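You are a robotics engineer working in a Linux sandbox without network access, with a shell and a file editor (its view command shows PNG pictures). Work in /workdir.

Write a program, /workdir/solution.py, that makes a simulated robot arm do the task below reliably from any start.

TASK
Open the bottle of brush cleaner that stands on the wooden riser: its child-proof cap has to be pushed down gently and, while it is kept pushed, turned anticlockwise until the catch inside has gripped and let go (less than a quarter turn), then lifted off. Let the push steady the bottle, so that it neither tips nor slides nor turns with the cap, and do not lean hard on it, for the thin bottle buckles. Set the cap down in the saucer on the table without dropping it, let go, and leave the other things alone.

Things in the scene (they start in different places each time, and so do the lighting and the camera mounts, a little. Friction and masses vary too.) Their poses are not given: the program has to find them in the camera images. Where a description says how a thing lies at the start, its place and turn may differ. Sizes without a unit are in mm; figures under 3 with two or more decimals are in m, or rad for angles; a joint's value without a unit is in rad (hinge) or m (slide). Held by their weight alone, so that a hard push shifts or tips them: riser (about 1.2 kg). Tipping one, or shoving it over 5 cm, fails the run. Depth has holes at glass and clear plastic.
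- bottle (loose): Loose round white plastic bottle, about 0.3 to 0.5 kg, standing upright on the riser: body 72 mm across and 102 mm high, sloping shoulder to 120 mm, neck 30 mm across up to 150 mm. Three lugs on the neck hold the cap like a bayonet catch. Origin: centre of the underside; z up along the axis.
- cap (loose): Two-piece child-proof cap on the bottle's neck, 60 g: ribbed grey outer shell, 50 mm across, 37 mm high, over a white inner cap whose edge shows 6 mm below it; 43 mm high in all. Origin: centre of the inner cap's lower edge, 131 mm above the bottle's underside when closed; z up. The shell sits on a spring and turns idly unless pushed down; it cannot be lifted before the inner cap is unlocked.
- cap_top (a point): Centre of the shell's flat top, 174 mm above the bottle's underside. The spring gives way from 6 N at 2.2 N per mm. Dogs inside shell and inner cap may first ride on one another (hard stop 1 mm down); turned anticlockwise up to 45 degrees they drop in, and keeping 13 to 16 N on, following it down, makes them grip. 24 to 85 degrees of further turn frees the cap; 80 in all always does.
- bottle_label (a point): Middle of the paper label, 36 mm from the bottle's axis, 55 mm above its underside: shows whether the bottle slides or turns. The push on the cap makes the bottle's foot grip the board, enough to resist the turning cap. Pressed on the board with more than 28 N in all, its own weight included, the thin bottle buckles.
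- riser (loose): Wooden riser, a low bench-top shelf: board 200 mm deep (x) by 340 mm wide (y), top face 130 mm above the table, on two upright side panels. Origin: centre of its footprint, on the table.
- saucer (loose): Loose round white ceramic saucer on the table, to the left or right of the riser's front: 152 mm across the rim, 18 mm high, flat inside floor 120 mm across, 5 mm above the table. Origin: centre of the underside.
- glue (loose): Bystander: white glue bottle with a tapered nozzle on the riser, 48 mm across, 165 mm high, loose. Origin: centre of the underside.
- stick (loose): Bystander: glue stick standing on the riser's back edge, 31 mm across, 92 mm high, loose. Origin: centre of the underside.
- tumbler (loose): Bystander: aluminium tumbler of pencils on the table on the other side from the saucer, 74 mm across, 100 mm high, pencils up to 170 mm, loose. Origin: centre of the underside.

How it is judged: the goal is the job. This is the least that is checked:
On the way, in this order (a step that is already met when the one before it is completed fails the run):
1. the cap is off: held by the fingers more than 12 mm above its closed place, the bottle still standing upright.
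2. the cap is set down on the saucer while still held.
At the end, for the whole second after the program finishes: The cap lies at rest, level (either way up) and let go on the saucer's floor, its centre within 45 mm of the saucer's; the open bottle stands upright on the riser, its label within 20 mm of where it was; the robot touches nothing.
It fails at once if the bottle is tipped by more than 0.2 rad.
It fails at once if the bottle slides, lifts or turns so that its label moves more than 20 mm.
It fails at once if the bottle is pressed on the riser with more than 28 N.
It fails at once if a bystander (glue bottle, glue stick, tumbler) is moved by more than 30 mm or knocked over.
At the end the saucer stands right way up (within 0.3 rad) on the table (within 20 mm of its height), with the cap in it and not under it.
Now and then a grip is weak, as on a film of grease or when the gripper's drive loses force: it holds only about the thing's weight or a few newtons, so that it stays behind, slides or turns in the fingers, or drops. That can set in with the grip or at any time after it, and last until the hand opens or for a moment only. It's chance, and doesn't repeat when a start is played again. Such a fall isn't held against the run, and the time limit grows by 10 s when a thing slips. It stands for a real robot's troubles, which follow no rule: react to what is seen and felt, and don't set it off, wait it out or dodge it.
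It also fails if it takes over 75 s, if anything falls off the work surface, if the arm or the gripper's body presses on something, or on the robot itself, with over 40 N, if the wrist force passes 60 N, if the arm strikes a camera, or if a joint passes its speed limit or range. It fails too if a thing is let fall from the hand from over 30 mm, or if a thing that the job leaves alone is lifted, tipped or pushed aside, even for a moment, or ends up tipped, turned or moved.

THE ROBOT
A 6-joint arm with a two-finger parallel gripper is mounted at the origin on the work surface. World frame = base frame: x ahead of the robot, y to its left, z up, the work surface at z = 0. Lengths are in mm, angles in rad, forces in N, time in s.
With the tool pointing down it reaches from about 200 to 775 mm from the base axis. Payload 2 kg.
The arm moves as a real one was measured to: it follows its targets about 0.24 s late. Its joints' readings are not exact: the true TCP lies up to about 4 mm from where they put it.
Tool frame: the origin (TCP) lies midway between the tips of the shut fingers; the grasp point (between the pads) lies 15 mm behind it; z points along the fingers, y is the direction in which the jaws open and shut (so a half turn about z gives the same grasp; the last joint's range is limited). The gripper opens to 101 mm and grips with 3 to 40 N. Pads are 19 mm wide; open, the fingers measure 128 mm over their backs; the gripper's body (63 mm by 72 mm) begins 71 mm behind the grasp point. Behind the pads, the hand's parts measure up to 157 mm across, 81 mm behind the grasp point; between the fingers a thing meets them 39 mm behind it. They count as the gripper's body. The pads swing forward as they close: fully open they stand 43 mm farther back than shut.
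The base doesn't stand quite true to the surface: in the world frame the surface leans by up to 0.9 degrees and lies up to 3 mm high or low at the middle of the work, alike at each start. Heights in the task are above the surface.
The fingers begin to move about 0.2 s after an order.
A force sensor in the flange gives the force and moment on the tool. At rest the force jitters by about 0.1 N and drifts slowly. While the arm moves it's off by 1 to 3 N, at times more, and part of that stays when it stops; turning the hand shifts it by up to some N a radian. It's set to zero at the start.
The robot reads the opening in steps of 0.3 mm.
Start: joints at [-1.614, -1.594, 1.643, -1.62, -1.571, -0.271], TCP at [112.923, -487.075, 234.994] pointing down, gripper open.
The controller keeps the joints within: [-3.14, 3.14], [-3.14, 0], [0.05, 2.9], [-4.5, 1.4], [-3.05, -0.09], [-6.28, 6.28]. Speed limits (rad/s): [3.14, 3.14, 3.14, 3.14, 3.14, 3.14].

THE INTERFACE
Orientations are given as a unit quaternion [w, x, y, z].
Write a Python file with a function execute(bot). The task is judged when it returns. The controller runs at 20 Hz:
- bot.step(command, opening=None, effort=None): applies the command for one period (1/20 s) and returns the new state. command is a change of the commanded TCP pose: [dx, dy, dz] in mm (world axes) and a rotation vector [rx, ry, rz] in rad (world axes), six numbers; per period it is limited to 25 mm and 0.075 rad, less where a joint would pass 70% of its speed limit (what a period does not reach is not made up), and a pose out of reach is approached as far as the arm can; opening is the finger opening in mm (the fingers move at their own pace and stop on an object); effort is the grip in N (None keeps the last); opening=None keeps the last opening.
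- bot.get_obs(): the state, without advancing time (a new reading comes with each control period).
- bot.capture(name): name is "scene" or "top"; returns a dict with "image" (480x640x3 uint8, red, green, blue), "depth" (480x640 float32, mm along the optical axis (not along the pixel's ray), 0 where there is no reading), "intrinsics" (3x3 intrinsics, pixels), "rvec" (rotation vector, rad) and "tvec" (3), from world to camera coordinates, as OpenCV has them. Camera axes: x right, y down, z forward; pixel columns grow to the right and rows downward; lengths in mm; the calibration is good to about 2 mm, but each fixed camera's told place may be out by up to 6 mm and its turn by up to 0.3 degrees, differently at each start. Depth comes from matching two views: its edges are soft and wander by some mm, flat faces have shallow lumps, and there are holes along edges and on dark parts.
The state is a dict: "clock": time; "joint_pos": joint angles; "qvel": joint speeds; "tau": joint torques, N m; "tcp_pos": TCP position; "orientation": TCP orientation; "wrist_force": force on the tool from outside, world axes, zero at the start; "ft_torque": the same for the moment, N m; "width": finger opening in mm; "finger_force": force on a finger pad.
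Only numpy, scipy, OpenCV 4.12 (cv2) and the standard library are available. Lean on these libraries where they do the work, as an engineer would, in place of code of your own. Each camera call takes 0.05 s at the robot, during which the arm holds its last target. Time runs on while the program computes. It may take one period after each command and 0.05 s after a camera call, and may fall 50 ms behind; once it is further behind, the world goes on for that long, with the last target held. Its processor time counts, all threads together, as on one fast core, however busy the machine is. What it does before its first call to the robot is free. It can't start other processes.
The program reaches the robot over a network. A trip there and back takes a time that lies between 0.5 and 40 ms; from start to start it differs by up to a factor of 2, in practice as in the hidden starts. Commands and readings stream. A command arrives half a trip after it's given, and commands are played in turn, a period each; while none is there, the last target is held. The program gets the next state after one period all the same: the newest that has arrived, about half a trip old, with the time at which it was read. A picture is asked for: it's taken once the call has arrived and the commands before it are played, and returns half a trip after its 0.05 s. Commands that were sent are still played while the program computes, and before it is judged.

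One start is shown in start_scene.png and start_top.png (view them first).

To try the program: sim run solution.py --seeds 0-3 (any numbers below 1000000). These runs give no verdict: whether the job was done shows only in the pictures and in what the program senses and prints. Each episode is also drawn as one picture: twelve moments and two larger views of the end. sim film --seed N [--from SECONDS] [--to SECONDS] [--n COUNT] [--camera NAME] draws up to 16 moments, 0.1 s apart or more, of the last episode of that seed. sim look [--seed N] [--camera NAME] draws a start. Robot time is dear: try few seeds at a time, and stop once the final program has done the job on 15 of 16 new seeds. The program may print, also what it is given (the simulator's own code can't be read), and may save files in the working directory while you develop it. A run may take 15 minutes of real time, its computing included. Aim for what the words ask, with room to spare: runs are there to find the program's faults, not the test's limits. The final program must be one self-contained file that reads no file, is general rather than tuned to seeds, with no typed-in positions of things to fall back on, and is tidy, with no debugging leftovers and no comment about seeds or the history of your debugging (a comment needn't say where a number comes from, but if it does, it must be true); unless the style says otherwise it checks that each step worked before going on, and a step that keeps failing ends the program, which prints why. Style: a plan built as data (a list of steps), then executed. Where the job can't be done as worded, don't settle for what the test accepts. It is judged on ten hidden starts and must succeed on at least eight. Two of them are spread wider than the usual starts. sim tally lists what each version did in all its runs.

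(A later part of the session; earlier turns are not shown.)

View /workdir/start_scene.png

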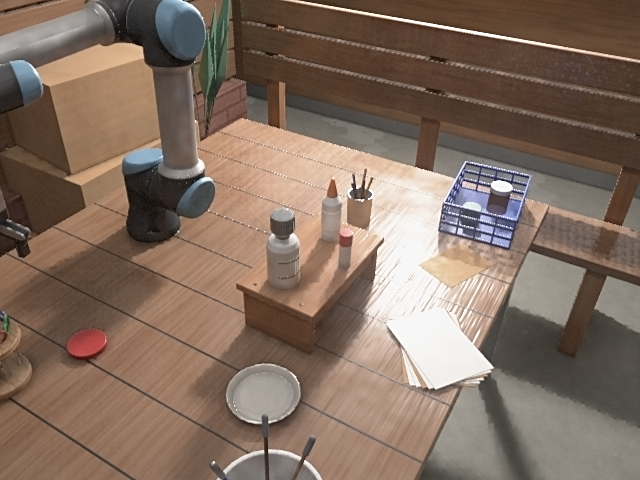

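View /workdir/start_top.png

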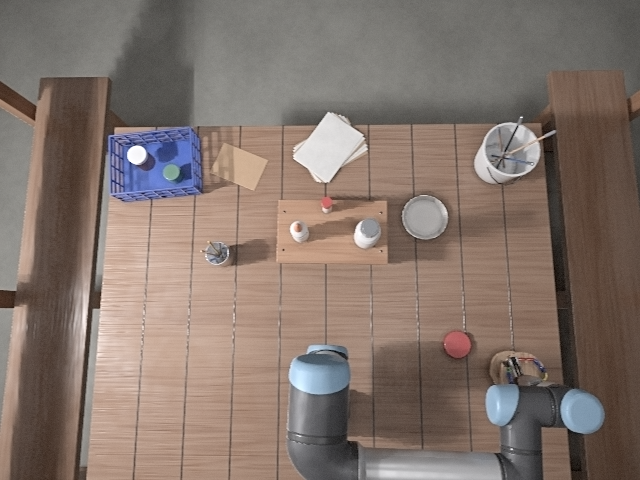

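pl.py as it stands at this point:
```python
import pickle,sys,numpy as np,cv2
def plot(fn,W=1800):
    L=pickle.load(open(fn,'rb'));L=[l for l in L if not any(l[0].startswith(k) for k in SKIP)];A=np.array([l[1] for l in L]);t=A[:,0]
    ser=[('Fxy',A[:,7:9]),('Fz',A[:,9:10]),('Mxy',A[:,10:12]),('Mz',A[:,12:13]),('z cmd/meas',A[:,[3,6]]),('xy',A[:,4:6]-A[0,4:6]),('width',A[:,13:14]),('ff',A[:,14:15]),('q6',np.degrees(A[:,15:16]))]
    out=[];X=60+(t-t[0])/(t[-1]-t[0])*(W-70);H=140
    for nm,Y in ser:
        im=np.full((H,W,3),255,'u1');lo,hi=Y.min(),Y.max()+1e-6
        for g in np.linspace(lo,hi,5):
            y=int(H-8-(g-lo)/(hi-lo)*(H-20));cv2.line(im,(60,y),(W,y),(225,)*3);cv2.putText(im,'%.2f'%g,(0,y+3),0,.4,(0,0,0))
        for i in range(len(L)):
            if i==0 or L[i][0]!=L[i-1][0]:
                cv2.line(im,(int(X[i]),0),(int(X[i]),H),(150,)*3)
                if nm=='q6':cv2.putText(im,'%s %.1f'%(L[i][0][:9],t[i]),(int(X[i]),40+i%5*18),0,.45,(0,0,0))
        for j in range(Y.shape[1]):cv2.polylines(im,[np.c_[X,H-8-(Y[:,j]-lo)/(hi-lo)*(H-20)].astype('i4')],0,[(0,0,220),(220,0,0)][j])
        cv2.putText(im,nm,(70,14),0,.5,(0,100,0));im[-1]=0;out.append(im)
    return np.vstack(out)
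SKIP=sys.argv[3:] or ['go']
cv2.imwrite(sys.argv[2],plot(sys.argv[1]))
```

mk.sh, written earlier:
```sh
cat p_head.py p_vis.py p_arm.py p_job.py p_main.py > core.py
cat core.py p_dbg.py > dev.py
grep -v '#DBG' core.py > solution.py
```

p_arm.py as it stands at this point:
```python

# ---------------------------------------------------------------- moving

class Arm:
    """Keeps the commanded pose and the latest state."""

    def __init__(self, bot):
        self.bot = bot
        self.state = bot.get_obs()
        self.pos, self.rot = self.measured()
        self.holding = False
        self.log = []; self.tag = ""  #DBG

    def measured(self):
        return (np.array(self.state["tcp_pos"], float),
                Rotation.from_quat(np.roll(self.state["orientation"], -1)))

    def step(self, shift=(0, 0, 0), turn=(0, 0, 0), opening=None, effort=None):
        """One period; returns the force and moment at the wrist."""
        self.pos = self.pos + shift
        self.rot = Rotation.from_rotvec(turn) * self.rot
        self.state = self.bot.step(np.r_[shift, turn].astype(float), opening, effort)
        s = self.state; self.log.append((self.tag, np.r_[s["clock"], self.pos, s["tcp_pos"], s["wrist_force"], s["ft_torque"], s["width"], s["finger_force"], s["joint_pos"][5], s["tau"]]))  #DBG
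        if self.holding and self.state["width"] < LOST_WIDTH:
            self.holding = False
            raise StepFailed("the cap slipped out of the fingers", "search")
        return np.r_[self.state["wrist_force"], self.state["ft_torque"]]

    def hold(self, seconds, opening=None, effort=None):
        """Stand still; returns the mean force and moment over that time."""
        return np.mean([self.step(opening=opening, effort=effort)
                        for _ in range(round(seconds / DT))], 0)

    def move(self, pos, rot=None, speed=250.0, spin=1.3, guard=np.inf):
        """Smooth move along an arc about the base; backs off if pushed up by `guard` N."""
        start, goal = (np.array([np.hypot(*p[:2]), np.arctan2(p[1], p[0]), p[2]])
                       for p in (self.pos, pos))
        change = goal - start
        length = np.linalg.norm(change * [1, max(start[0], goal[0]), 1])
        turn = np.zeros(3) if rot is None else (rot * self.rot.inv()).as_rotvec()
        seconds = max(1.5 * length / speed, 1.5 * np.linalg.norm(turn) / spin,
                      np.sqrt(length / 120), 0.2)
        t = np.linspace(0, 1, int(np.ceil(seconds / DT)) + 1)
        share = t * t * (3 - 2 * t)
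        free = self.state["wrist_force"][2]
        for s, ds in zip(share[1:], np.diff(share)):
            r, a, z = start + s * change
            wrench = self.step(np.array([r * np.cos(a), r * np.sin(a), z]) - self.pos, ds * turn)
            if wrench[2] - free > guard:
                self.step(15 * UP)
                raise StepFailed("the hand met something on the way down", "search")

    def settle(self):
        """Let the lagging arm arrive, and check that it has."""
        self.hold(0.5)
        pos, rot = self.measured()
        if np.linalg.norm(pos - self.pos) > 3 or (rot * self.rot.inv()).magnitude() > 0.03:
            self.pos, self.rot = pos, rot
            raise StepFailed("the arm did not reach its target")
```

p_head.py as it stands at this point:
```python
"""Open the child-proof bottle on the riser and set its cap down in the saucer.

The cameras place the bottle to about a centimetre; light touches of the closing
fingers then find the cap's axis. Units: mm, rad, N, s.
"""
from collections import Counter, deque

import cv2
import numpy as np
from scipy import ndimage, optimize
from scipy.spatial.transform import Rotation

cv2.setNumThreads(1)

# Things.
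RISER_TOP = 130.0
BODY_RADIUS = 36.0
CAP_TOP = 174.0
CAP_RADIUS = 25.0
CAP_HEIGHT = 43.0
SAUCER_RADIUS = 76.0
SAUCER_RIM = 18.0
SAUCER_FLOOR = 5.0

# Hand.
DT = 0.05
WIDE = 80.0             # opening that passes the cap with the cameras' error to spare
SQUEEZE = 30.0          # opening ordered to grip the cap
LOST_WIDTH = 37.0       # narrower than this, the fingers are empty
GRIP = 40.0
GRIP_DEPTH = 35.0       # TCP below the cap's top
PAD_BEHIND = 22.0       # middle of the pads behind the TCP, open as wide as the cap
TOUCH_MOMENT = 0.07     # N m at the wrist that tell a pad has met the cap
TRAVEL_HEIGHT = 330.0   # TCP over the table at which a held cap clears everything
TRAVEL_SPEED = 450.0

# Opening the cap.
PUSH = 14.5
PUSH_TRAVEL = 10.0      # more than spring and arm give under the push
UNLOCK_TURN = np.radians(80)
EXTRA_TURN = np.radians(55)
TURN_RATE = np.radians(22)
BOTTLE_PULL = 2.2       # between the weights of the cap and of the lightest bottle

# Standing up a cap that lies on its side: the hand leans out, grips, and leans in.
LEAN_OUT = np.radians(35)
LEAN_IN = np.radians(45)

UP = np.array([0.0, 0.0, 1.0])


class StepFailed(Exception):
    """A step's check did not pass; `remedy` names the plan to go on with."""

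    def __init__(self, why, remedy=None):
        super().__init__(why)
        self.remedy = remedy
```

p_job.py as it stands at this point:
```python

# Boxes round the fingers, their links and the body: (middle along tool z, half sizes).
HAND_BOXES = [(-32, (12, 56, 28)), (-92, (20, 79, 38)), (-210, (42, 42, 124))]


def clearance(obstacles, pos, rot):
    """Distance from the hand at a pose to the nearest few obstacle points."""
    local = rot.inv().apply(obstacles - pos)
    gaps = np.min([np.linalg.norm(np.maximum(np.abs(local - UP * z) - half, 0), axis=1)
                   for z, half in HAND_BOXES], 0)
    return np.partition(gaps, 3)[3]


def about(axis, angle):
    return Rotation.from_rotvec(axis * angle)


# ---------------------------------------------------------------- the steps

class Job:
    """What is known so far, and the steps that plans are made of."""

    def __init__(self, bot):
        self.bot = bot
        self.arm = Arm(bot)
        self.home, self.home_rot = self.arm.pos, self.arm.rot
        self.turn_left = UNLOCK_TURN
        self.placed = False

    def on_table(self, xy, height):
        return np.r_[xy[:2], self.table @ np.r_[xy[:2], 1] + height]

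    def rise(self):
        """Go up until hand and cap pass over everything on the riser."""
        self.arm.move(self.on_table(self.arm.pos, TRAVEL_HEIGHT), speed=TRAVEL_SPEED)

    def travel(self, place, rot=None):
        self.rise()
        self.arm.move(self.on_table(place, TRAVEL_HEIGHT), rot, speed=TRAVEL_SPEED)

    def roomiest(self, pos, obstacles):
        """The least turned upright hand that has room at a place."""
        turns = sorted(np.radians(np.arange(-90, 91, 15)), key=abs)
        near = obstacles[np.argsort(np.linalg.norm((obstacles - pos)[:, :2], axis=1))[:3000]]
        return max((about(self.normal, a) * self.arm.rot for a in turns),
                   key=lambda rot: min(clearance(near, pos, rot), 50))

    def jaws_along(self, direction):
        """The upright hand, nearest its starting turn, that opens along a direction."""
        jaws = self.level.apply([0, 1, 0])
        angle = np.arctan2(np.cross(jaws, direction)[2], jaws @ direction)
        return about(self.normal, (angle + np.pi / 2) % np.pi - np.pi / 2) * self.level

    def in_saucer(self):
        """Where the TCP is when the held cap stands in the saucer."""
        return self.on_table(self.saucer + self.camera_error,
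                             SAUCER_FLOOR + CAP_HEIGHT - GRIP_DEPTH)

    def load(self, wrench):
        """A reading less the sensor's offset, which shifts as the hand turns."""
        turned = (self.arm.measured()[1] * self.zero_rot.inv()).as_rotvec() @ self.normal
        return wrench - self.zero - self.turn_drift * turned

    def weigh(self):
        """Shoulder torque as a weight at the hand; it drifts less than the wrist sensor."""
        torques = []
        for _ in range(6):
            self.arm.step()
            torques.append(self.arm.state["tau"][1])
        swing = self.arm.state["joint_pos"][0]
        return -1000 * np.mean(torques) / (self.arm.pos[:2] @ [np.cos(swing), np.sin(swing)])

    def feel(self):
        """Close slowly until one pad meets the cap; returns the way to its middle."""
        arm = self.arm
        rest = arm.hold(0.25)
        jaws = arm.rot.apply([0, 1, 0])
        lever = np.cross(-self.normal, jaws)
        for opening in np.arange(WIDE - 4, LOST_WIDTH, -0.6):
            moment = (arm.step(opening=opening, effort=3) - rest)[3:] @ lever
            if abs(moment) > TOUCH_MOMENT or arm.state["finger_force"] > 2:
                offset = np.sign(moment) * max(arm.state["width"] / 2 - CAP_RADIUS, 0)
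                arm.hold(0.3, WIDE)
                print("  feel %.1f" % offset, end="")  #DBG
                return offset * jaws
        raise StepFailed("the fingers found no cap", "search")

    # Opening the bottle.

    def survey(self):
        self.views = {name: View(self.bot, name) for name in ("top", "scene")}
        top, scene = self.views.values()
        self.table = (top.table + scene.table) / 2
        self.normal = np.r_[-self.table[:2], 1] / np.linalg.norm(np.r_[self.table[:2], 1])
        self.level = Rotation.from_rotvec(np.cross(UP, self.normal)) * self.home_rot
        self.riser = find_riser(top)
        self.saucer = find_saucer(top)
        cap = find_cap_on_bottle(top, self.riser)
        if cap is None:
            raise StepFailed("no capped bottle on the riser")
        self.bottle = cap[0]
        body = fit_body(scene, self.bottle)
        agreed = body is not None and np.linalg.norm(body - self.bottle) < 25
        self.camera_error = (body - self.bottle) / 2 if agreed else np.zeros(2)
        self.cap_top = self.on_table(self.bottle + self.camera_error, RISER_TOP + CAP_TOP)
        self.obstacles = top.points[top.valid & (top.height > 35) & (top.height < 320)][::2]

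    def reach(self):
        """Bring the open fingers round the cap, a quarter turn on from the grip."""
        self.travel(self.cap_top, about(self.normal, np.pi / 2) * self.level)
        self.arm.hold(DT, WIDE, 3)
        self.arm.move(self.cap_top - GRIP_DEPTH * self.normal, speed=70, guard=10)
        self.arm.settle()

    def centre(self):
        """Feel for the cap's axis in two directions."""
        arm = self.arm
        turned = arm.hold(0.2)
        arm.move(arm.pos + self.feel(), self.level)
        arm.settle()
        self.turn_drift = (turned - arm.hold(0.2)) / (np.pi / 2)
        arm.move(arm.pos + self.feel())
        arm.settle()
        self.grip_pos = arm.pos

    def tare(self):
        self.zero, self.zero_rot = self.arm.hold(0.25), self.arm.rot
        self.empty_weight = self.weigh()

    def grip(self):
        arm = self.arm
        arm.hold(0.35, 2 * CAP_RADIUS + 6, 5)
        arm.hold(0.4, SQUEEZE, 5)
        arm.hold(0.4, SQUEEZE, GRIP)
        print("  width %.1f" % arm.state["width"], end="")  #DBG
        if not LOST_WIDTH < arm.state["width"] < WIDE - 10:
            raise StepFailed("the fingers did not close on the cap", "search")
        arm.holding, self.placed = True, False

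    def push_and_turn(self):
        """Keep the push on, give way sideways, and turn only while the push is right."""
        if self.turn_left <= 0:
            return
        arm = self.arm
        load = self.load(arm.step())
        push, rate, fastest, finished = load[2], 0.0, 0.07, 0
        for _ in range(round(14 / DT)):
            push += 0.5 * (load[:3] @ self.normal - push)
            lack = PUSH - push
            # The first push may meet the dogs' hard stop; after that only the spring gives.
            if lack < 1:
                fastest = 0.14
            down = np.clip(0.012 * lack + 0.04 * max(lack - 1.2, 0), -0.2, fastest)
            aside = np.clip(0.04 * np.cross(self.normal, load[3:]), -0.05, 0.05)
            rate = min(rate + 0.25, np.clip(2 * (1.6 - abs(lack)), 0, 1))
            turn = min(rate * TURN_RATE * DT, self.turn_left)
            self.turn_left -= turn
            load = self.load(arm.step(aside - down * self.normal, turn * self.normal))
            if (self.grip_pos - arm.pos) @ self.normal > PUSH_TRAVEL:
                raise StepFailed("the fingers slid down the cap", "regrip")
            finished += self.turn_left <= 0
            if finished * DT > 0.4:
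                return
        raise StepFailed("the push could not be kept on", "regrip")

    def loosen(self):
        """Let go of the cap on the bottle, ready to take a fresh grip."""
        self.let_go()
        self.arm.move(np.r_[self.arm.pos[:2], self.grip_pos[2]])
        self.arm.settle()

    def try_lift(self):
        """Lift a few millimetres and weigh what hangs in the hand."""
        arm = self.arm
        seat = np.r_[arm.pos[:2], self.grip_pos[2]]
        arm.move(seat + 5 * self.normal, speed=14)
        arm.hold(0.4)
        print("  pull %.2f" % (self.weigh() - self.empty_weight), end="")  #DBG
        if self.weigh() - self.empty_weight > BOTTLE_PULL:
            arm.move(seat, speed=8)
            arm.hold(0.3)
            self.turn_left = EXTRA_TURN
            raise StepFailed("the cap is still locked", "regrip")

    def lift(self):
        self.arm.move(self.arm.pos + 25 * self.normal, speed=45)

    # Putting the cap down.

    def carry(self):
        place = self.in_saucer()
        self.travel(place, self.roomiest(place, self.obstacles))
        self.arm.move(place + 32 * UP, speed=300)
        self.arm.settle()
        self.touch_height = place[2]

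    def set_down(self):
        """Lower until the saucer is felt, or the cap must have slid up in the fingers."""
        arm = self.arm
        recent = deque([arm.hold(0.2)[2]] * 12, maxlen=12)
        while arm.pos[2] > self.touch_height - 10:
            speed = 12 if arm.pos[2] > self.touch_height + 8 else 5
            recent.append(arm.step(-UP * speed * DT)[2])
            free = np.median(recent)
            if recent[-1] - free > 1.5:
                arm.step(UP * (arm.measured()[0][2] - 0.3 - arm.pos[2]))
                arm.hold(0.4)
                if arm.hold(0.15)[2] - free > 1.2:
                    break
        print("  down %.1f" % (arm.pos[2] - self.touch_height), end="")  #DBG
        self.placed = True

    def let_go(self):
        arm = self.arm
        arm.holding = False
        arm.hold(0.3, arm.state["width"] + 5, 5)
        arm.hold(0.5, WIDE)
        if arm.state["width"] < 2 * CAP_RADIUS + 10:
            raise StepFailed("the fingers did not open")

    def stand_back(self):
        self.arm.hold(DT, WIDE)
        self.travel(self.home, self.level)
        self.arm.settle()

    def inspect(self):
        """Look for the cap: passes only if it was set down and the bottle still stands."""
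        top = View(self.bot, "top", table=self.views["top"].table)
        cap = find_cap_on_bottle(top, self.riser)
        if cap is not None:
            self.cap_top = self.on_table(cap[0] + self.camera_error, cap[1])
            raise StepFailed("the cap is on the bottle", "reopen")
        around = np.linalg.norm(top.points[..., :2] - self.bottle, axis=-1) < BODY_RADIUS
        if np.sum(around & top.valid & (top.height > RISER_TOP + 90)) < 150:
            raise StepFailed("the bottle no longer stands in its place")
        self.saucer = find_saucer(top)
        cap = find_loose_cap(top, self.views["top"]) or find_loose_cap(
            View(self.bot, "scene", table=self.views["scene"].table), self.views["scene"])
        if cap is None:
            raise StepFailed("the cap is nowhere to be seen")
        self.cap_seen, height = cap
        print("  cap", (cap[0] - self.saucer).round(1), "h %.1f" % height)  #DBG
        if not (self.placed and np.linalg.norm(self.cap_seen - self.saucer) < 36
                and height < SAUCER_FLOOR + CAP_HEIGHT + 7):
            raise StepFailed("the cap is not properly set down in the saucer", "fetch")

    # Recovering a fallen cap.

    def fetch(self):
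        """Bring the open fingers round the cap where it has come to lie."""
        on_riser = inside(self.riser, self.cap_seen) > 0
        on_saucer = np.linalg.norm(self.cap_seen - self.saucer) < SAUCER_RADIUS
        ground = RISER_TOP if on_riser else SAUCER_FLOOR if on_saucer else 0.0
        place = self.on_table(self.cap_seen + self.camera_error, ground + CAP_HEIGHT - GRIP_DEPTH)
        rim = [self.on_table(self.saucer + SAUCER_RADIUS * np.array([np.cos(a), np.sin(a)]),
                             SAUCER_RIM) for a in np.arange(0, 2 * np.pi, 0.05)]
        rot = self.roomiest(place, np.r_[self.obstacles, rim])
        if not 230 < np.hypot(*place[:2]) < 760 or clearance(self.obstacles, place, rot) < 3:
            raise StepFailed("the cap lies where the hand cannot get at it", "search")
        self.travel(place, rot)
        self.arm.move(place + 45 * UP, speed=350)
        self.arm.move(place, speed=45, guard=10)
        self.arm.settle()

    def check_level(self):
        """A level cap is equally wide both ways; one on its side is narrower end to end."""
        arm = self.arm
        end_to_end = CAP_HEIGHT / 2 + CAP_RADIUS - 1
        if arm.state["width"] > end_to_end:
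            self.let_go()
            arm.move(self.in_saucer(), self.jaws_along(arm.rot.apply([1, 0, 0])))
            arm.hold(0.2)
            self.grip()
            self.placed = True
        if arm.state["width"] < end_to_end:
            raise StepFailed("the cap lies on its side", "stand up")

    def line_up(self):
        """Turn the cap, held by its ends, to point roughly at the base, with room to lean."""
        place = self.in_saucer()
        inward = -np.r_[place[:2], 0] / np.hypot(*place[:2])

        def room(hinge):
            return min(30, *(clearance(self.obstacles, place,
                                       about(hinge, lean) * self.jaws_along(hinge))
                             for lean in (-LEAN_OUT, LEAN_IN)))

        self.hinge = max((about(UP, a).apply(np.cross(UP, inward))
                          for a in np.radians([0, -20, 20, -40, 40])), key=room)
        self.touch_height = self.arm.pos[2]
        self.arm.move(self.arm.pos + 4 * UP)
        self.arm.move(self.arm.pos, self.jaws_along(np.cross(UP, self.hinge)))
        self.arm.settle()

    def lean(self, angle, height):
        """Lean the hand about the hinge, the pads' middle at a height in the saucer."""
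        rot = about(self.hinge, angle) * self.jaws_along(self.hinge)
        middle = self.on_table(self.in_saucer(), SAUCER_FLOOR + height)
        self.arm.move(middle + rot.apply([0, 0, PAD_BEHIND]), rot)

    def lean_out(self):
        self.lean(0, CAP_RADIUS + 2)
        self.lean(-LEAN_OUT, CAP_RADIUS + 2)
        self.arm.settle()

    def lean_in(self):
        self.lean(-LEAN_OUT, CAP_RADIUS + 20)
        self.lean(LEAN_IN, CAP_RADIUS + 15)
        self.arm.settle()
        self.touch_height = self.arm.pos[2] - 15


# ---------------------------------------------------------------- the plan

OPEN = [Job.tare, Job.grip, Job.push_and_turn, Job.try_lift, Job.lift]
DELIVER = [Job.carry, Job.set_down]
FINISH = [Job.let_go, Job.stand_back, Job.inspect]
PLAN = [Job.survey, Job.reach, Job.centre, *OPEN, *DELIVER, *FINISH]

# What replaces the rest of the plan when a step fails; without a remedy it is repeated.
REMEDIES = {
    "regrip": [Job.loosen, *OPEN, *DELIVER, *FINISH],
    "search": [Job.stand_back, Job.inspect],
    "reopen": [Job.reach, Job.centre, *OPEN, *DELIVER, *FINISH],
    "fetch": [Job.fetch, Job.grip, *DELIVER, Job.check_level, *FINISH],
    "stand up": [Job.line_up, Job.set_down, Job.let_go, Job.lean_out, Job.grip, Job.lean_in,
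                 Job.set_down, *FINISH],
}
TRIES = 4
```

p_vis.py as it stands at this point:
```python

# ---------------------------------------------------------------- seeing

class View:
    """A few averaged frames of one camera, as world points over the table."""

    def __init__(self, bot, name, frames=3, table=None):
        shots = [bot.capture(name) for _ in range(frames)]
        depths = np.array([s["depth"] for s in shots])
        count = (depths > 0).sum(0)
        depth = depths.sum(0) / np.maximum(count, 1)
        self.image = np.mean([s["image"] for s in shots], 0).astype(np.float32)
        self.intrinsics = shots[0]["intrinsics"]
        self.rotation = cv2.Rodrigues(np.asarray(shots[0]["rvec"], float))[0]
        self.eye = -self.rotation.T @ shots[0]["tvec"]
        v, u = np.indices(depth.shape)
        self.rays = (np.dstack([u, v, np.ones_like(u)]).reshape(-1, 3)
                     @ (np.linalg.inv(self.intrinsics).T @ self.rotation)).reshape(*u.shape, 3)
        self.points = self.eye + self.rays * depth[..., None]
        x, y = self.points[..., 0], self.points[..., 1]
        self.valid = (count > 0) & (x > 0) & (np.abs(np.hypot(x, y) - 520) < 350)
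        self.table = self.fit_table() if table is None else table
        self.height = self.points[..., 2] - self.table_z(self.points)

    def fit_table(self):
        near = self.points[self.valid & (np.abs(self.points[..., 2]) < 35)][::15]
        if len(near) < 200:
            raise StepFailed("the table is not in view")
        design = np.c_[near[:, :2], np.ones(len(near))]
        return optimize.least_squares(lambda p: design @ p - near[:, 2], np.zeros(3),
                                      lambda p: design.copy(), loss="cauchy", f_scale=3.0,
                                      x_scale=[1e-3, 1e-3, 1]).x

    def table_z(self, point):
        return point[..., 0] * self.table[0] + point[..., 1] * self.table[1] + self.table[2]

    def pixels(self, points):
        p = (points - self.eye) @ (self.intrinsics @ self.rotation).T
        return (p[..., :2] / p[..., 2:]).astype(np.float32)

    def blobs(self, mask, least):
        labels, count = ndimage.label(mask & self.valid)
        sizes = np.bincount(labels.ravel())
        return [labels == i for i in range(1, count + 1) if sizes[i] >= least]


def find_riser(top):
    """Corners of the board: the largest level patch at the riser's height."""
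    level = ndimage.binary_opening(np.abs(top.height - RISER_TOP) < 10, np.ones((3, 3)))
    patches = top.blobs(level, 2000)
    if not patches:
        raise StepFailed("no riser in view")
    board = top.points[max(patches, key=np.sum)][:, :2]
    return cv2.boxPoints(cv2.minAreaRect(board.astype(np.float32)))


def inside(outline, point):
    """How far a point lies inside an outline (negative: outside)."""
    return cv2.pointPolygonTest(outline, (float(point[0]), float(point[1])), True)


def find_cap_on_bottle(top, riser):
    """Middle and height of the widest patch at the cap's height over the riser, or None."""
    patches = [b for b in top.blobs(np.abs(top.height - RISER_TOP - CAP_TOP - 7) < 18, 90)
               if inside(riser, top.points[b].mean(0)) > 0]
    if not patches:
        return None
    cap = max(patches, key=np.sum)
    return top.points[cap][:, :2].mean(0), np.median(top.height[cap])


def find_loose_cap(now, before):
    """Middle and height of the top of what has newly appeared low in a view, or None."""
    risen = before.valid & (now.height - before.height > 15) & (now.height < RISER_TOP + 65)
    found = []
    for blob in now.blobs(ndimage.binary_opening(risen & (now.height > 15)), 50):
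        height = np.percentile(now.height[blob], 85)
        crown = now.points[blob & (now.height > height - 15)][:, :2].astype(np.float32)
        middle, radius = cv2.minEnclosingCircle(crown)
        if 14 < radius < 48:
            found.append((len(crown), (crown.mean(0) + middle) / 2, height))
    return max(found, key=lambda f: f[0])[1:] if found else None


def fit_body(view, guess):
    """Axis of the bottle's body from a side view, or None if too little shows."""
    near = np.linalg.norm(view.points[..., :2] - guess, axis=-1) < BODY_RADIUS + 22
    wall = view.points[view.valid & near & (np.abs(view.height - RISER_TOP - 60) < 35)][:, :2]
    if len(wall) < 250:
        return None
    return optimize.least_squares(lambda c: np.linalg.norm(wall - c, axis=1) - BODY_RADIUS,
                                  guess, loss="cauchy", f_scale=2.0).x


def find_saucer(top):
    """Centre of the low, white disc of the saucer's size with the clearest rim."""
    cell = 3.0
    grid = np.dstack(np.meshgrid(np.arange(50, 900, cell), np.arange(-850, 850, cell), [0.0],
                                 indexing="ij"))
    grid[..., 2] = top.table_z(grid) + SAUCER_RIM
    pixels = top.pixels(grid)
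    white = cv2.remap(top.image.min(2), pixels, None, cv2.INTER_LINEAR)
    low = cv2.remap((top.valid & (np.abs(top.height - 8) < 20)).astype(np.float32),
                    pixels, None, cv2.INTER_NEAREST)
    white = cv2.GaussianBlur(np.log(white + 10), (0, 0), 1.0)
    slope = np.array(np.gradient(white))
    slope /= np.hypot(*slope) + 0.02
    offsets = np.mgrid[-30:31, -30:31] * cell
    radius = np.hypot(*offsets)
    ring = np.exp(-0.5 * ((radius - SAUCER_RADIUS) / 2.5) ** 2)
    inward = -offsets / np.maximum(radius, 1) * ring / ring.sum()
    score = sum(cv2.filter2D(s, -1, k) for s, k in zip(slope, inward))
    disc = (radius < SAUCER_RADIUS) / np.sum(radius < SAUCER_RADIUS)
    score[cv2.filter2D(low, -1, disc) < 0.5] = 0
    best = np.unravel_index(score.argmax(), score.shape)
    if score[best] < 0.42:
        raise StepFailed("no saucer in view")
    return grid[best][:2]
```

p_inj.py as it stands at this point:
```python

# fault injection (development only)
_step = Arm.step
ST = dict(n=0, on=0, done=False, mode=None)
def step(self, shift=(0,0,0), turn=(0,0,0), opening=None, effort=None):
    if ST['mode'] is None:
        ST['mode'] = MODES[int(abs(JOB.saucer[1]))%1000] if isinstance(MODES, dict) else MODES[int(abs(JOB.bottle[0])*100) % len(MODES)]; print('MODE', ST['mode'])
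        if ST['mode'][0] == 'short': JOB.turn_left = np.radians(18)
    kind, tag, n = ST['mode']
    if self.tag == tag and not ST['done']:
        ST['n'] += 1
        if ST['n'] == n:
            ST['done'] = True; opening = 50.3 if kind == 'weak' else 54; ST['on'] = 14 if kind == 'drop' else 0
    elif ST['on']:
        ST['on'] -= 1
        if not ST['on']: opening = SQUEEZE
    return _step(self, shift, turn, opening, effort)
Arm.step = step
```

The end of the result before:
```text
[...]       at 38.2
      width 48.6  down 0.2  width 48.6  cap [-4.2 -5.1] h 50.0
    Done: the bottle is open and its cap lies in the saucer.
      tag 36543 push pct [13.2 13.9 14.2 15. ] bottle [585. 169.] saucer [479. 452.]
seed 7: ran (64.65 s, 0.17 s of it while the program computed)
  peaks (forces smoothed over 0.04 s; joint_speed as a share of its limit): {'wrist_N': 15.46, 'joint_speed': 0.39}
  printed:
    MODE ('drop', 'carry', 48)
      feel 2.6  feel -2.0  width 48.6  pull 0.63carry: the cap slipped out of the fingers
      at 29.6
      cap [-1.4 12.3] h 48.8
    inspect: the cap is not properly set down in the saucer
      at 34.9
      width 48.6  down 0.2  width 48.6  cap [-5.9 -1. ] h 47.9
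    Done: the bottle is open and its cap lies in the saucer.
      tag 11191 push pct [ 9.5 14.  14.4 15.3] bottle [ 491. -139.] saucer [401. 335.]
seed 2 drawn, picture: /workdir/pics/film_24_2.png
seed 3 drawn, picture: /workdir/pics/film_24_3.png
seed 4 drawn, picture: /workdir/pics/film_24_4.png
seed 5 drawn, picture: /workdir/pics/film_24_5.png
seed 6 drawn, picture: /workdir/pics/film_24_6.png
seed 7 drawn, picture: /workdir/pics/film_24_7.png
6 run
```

```bash
cd /workdir; python3 pl.py data/log_14564.pkl l0.png reach centre lift carry set_down let_go stand_back; sim film --seed 5 --from 29.5 --to 33 --n 12
cat > tl.py <<'E'
import pickle,sys
for t in sys.argv[1:]:
    L=pickle.load(open(f'data/log_{t}.pkl','rb'))
    print(' '.join('%s %.1f'%(l[0],l[1][0]) for i,l in enumerate(L) if i==0 or L[i-1][0]!=l[0]))
E
python3 tl.py 36543 8536
```

View /workdir/l0.png

View /workdir/pics/film_24_5.png

```text
picture: /workdir/pics/part_0_5.png
reach 0.6 centre 6.7 tare 15.0 grip 15.6 push_and_turn 16.7 try_lift 24.7 lift 26.9 carry 27.7 stand_back 31.5 fetch 38.6 grip 47.2 carry 48.3 set_down 52.4 check_level 57.0 let_go 61.0 stand_back 61.8
reach 0.5 centre 5.8 tare 14.1 grip 14.7 push_and_turn 15.8 try_lift 23.9 lift 26.0 carry 26.9 stand_back 27.5 reach 31.0 centre 35.5 tare 43.7 grip 44.3 try_lift 45.4 lift 47.0 carry 47.8 set_down 52.4 let_go 57.1 stand_back 57.9
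```

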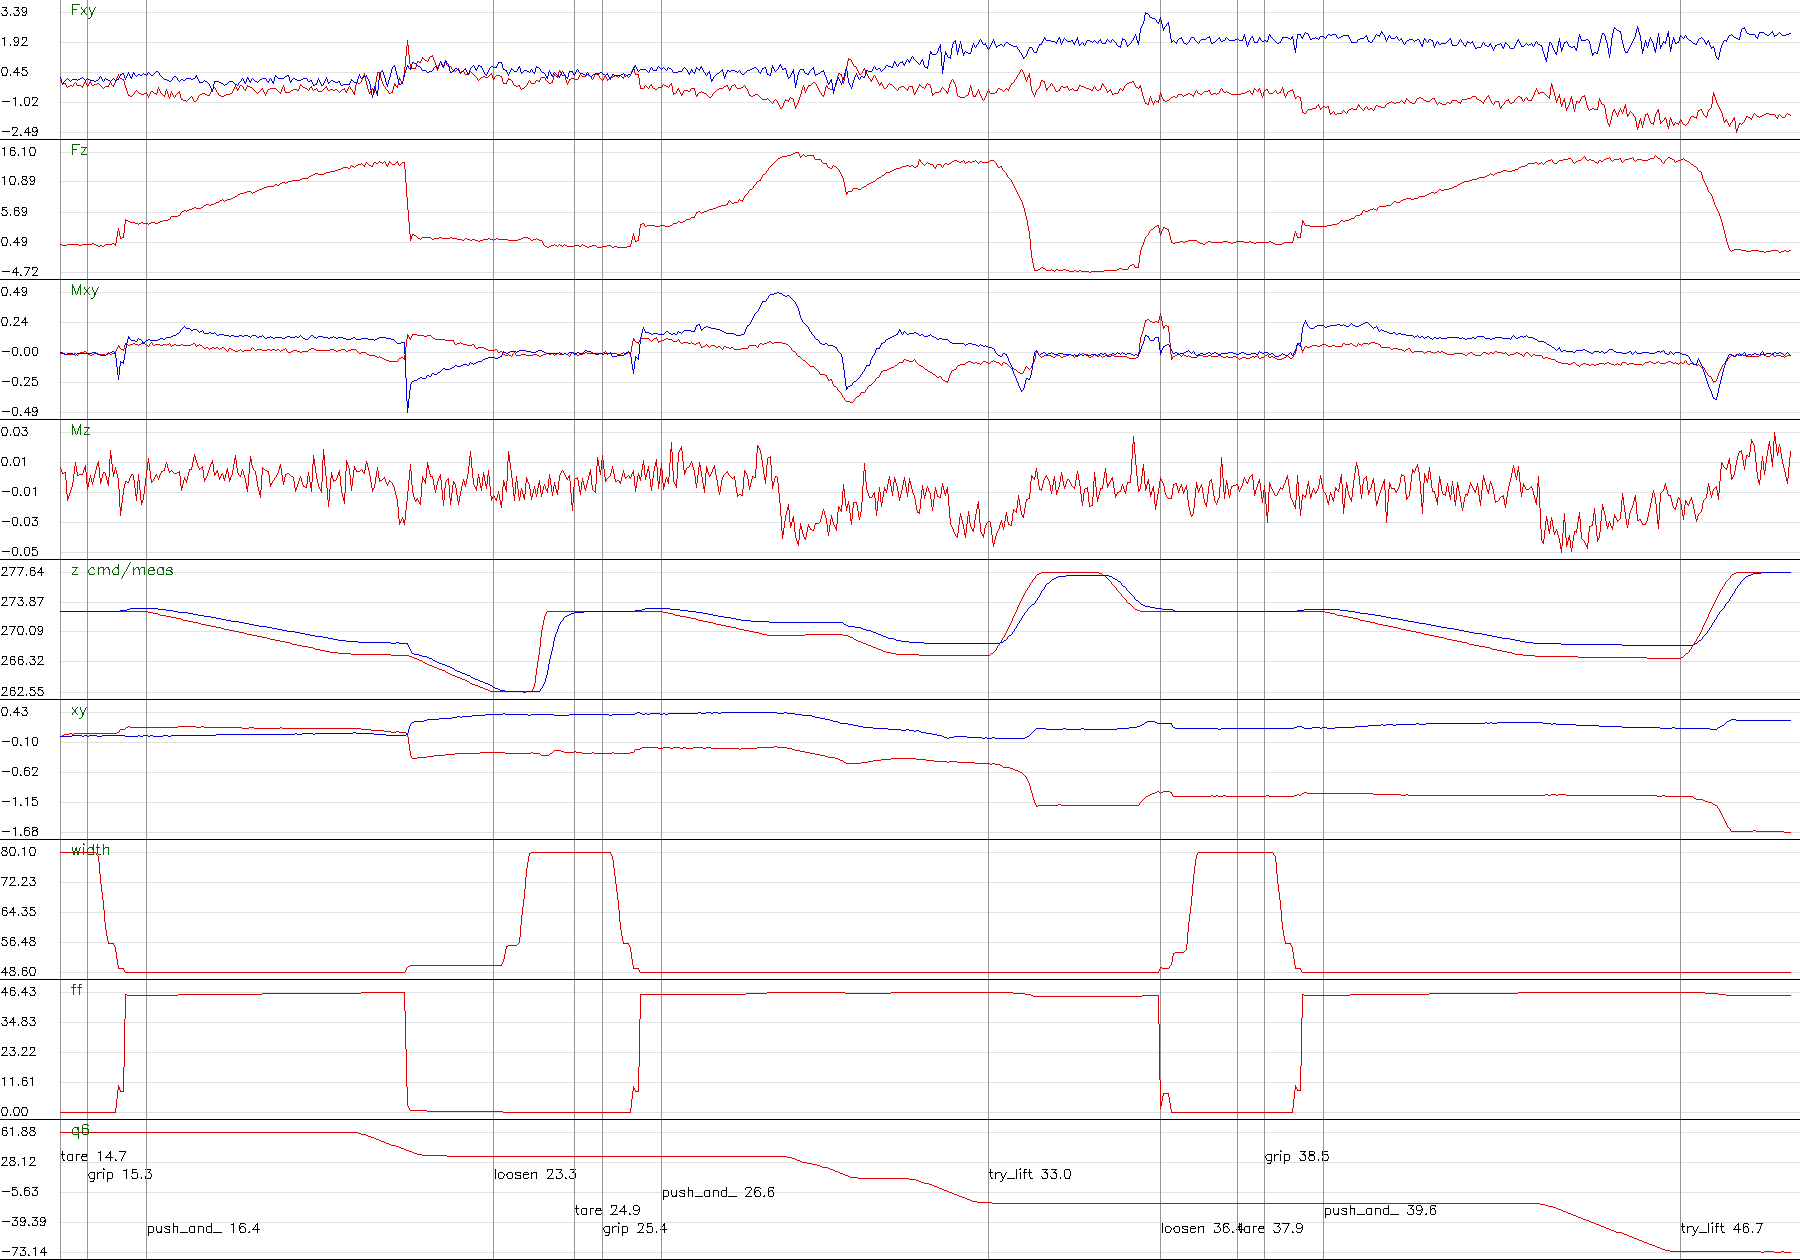

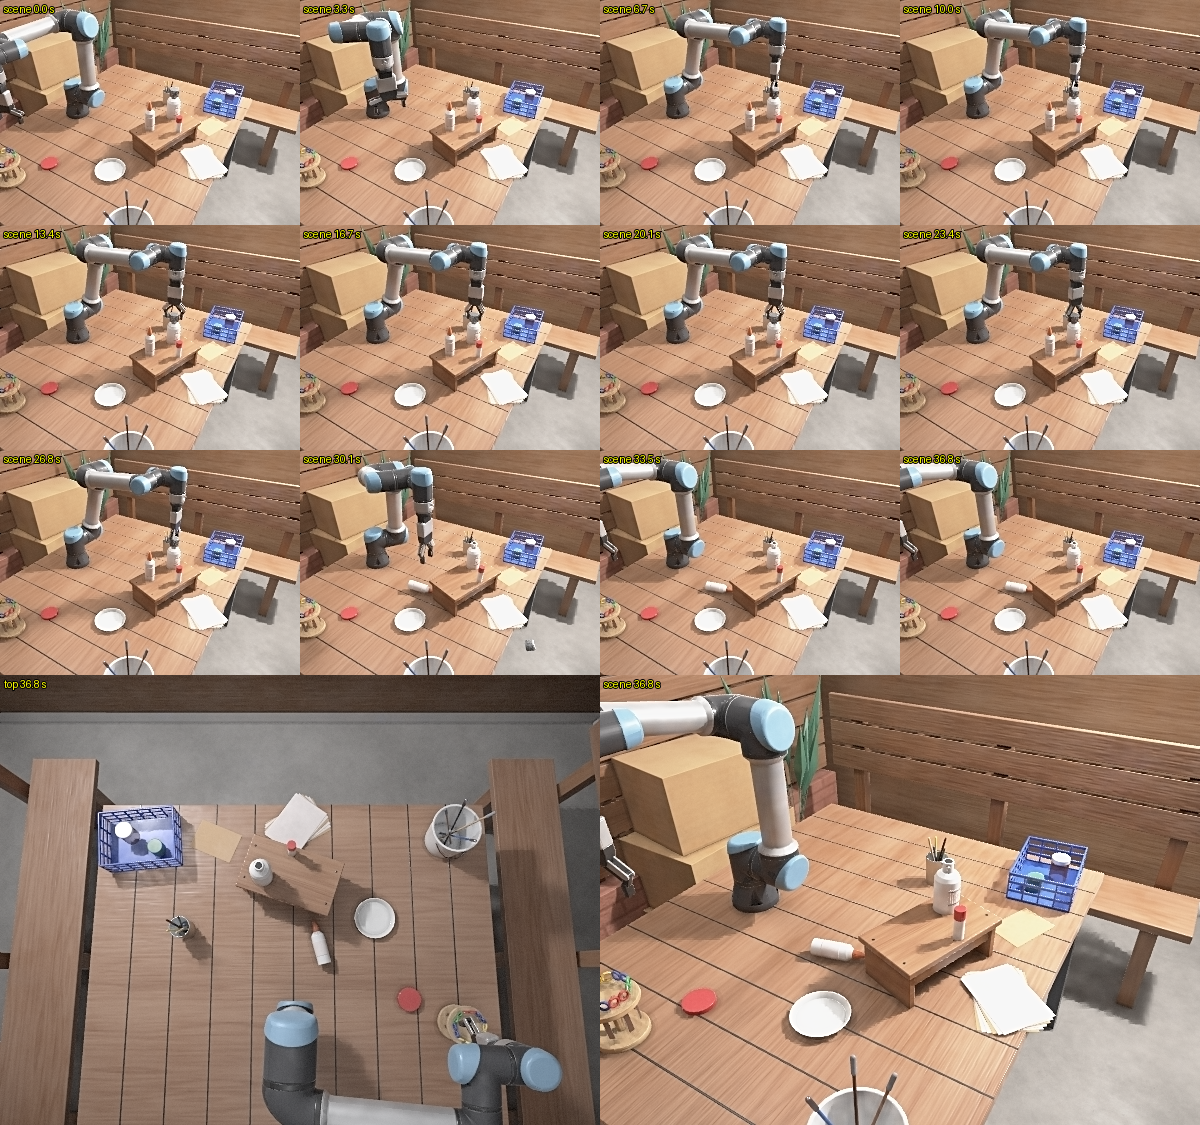

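```bash
cd /workdir; cat > ed.py <<'E'
def sub(fn,*pairs):
    s=open(fn).read()
    for a,b in pairs:
        assert a in s,(fn,a)
        s=s.replace(a,b)
    open(fn,'w').write(s)
E
python3 - <<'E'
from ed import sub
s=open('p_arm.py').read()
a=s.index('    def move');b=s.index('    def settle')
s=s[:a]+'''    def move(self, pos, rot=None, speed=250.0, bow=0.0, guard=np.inf):
        """Smooth move along an arc; backs off if the hand is pushed up by `guard` N."""
        start = self.pos
        turn = np.zeros(3) if rot is None else (rot * self.rot.inv()).as_rotvec()
        way = arc(start, pos, ease(40), bow)
        pace = 40 * np.linalg.norm(np.diff(way, axis=0), axis=1).max()
        swing = 40 * np.abs(np.diff(np.arctan2(way[:, 1], way[:, 0]))).max()
        spin = 1.5 * np.linalg.norm(turn)
        seconds = max(pace / speed, spin / 1.3, swing / 1.2, (spin + swing) / 1.9,
                      np.sqrt(pace / 250), 0.2)
        share = ease(int(np.ceil(seconds / DT)))
        free = self.state["wrist_force"][2]
        for point, part in zip(arc(start, pos, share[1:], bow), np.diff(share)):
            if self.step(point - self.pos, part * turn)[2] - free > guard:
                self.step(15 * UP)
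                raise StepFailed("the hand met something on the way down", "search")

'''+s[b:]
s=s.replace('class Arm:','''def ease(steps):
    t = np.linspace(0, 1, steps + 1)
    return t * t * (3 - 2 * t)


def arc(start, goal, share, bow=0.0):
    """Points on a way that curves about the base, its middle drawn inwards by `bow`."""
    a, b = (np.array([np.hypot(*p[:2]), np.arctan2(p[1], p[0]), p[2]]) for p in (start, goal))
    radius, angle, z = (a + np.outer(share, b - a)).T
    radius = radius - bow * np.sin(np.pi * share)
    return np.c_[radius * np.cos(angle), radius * np.sin(angle), z]


class Arm:''')
open('p_arm.py','w').write(s)
sub('p_head.py',('from scipy.spatial.t','from scipy.spatial import KDTree\nfrom scipy.spatial.t'),
('TRAVEL_SPEED = 450.0\n','''TRAVEL_SPEED = 470.0
REACH = (240.0, 760.0)
PARKING = np.array([[100.0, -450.0], [0.0, 460.0]])     # out of the top camera's way
'''))
sub('p_job.py',('''        self.home, self.home_rot = self.arm.pos, self.arm.rot
''',''),('self.home_rot','self.arm.rot'),
('''        self.travel(self.home, self.level)''','''        self.travel(min(PARKING, key=lambda p: np.linalg.norm(p - self.arm.pos[:2])), self.level)'''),
('230 < np.hypot(*place[:2]) < 760 or clearance(self.obstacles, place, rot) < 3:','reachable or clearance(self.obstacles, place, rot) < 3:'),
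('''        if not reachable''','''        reachable = REACH[0] < np.hypot(*place[:2]) < REACH[1]
        if not reachable'''),
('0.0, 0.07, 0','0.0, 0.08, 0'),('WIDE - 4','WIDE - 6'),
('''        place = self.in_saucer()
        self.travel(place, self.roomiest(place, self.obstacles))
''','''        """Take the cap to the saucer, round the standing things rather than over them."""
        self.rise()
        place = self.in_saucer()
        over = self.on_table(place, TRAVEL_HEIGHT)
        tall = self.obstacles[self.obstacles[:, 2] > RISER_TOP + 40, :2]
        others = KDTree(tall[np.linalg.norm(tall - self.arm.pos[:2], axis=1) > 2 * BODY_RADIUS])

        def berth(bow):
            way = arc(self.arm.pos, over, np.linspace(0, 1, 30), bow)[:, :2]
            if np.linalg.norm(way, axis=1).min() < REACH[0] + 60:
                return -1
            return min(others.query(way)[0].min(), 75)

        self.arm.move(over, self.roomiest(place, self.obstacles), speed=350,
                      bow=max(range(0, 260, 20), key=berth))
'''),
('''        print("  pull %.2f" % (self.weigh() - self.empty_weight), end="")  #DBG
        if self.weigh() - self.empty_weight > BOTTLE_PULL:
            arm.move(seat, speed=8)
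            arm.hold(0.3)
            self.turn_left = EXTRA_TURN
            raise StepFailed("the cap is still locked", "regrip")
''','''        weight = self.weigh() - self.empty_weight
        print("  pull %.2f" % weight, end="")  #DBG
        locked = weight > BOTTLE_PULL
        if locked or arm.state["finger_force"] < GRIP / 4:
            arm.move(seat, speed=8)
            arm.hold(0.3)
            self.turn_left = EXTRA_TURN if locked else 0.0
            raise StepFailed("the cap is still locked" if locked else "the grip is weak", "regrip")
'''))
sub('p_vis.py',('if 14 < radius < 48:','if 14 < radius < 48 and np.hypot(*middle) > REACH[0]:'))
sub('p_inj.py',("MODES[int(abs(JOB.saucer[1]))%1000]","MODES[min(MODES,key=lambda k:abs(k-abs(JOB.saucer[1])))]"))
E
sh mk.sh; (cat dev.py p_inj.py; echo "MODES={389:('drop','carry',35),415:('drop','carry',18),299:('drop','carry',22),304:('drop','carry',35),452:('drop','carry',3),335:('drop','carry',45)}".replace) | sed 's/}.replace/}/; s/299:/296:/' > inj.py; sim run inj.py --seeds 2-7
```

```text
seed 2: ran (57.18 s, 0.13 s of it while the program computed)
  peaks (forces smoothed over 0.04 s; joint_speed as a share of its limit): {'wrist_N': 14.17, 'joint_speed': 0.55}
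  printed:
    MODE ('drop', 'carry', 35)
      feel 2.1  feel -2.4  width 48.6  pull 0.56carry: the cap slipped out of the fingers
      at 28.7
      cap [ 9.  38.2] h 51.3
    inspect: the cap is not properly set down in the saucer
      at 31.9
      width 50.1  down 0.3  width 48.3  cap [ 3.  -0.6] h 47.9
    Done: the bottle is open and its cap lies in the saucer.
      tag 14564 push pct [13.1 13.7 14.4 15.4] bottle [622. -27.] saucer [488. 389.]
seed 3: ran (34.92 s, 0.23 s of it while the program computed)
  peaks (forces smoothed over 0.04 s; joint_speed as a share of its limit): {'wrist_N': 15.65, 'joint_speed': 0.39}
  printed:
    MODE ('drop', 'carry', 18)
      feel -1.5  feel -4.2  width 48.6  pull 0.57carry: the cap slipped out of the fingers
      at 27.2
      cap [ 83.6 303. ] h 44.2
    inspect: the cap is not properly set down in the saucer
      at 29.7
    fetch: the cap lies where the hand cannot get at it
      at 29.7
      cap [ 83.8 302.6] h 43.9
    inspect: the cap is not properly set down in the saucer
      at 30.9
    fetch: the cap lies where the hand cannot get at it
      at 30.9
      cap [ 82.1 301.5] h 43.8
    inspect: the cap is not properly set down in the saucer
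      at 32.2
    fetch: the cap lies where the hand cannot get at it
      at 32.2
      cap [ 82.9 300. ] h 44.3
    inspect: the cap is not properly set down in the saucer
      at 33.3
    Giving up: inspect failed 4 times.
      tag 28503 push pct [ 9.  13.9 14.5 16. ] bottle [604. -27.] saucer [ 542. -415.]
seed 4: ran (35.59 s, 0.28 s of it while the program computed)
  peaks (forces smoothed over 0.04 s; joint_speed as a share of its limit): {'wrist_N': 14.29, 'joint_speed': 0.54}
  printed:
    MODE ('drop', 'carry', 22)
      feel 1.5  feel -5.4  width 48.6  pull 0.67carry: the cap slipped out of the fingers
      at 27.4
      cap [-61.5 237.9] h 46.7
    inspect: the cap is not properly set down in the saucer
      at 30.3
    fetch: the cap lies where the hand cannot get at it
      at 30.3
      cap [-60.7 242.1] h 47.6
    inspect: the cap is not properly set down in the saucer
      at 31.6
    fetch: the cap lies where the hand cannot get at it
      at 31.6
      cap [-61.4 242.1] h 47.9
    inspect: the cap is not properly set down in the saucer
      at 32.7
    fetch: the cap lies where the hand cannot get at it
      at 32.7
      cap [-61.5 241.3] h 48.2
    inspect: the cap is not properly set down in the saucer
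      at 33.9
    Giving up: inspect failed 4 times.
      tag 8536 push pct [13.3 14.  14.3 15.1] bottle [ 621. -160.] saucer [608. 299.]
seed 5: ran (57.42 s, 0.12 s of it while the program computed)
  peaks (forces smoothed over 0.04 s; joint_speed as a share of its limit): {'wrist_N': 14.31, 'joint_speed': 0.59}
  printed:
    MODE ('drop', 'carry', 35)
      feel -1.4  feel -3.5  width 48.6  pull 0.64carry: the cap slipped out of the fingers
      at 29.1
      cap [-121.9  213. ] h 43.6
    inspect: the cap is not properly set down in the saucer
      at 31.6
      width 48.6  down 0.5  width 48.6  cap [-2.1  1.2] h 47.0
    Done: the bottle is open and its cap lies in the saucer.
      tag 21664 push pct [13.4 14.  14.3 15.6] bottle [626. 100.] saucer [ 494. -304.]
seed 6: ran (60.36 s, 0.11 s of it while the program computed)
  peaks (forces smoothed over 0.04 s; joint_speed as a share of its limit): {'wrist_N': 14.3, 'joint_speed': 0.57}
  printed:
    MODE ('drop', 'carry', 3)
      feel -1.8  feel -5.4  width 48.6  pull 0.53carry: the cap slipped out of the fingers
      at 27.2
    inspect: the cap is on the bottle
      at 29.8
      feel -1.8  feel -6.3  width 48.6  pull 0.60  down -0.1  cap [-3.7 -6. ] h 49.8
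    Done: the bottle is open and its cap lies in the saucer.
      tag 36543 push pct [13.8 14.4 14.7 15.6] bottle [585. 169.] saucer [479. 452.]
seed 7: ran (56.79 s, 0.17 s of it while the program computed)
  peaks (forces smoothed over 0.04 s; joint_speed as a share of its limit): {'wrist_N': 15.99, 'joint_speed': 0.57}
  printed:
    MODE ('drop', 'carry', 45)
      feel 2.4  feel -1.8  width 48.6  pull 0.84carry: the cap slipped out of the fingers
      at 28.4
      cap [16.9 30.8] h 46.9
    inspect: the cap is not properly set down in the saucer
      at 31.7
      width 48.6  down 0.0  width 48.6  cap [-4.4 -0.2] h 47.7
    Done: the bottle is open and its cap lies in the saucer.
      tag 11191 push pct [ 9.1 13.7 14.6 15.8] bottle [ 491. -139.] saucer [401. 335.]
seed 2 drawn, picture: /workdir/pics/film_30_2.png
seed 3 drawn, picture: /workdir/pics/film_30_3.png
seed 4 drawn, picture: /workdir/pics/film_30_4.png
seed 5 drawn, picture: /workdir/pics/film_30_5.png
seed 6 drawn, picture: /workdir/pics/film_30_6.png
seed 7 drawn, picture: /workdir/pics/film_30_7.png
6 run
```

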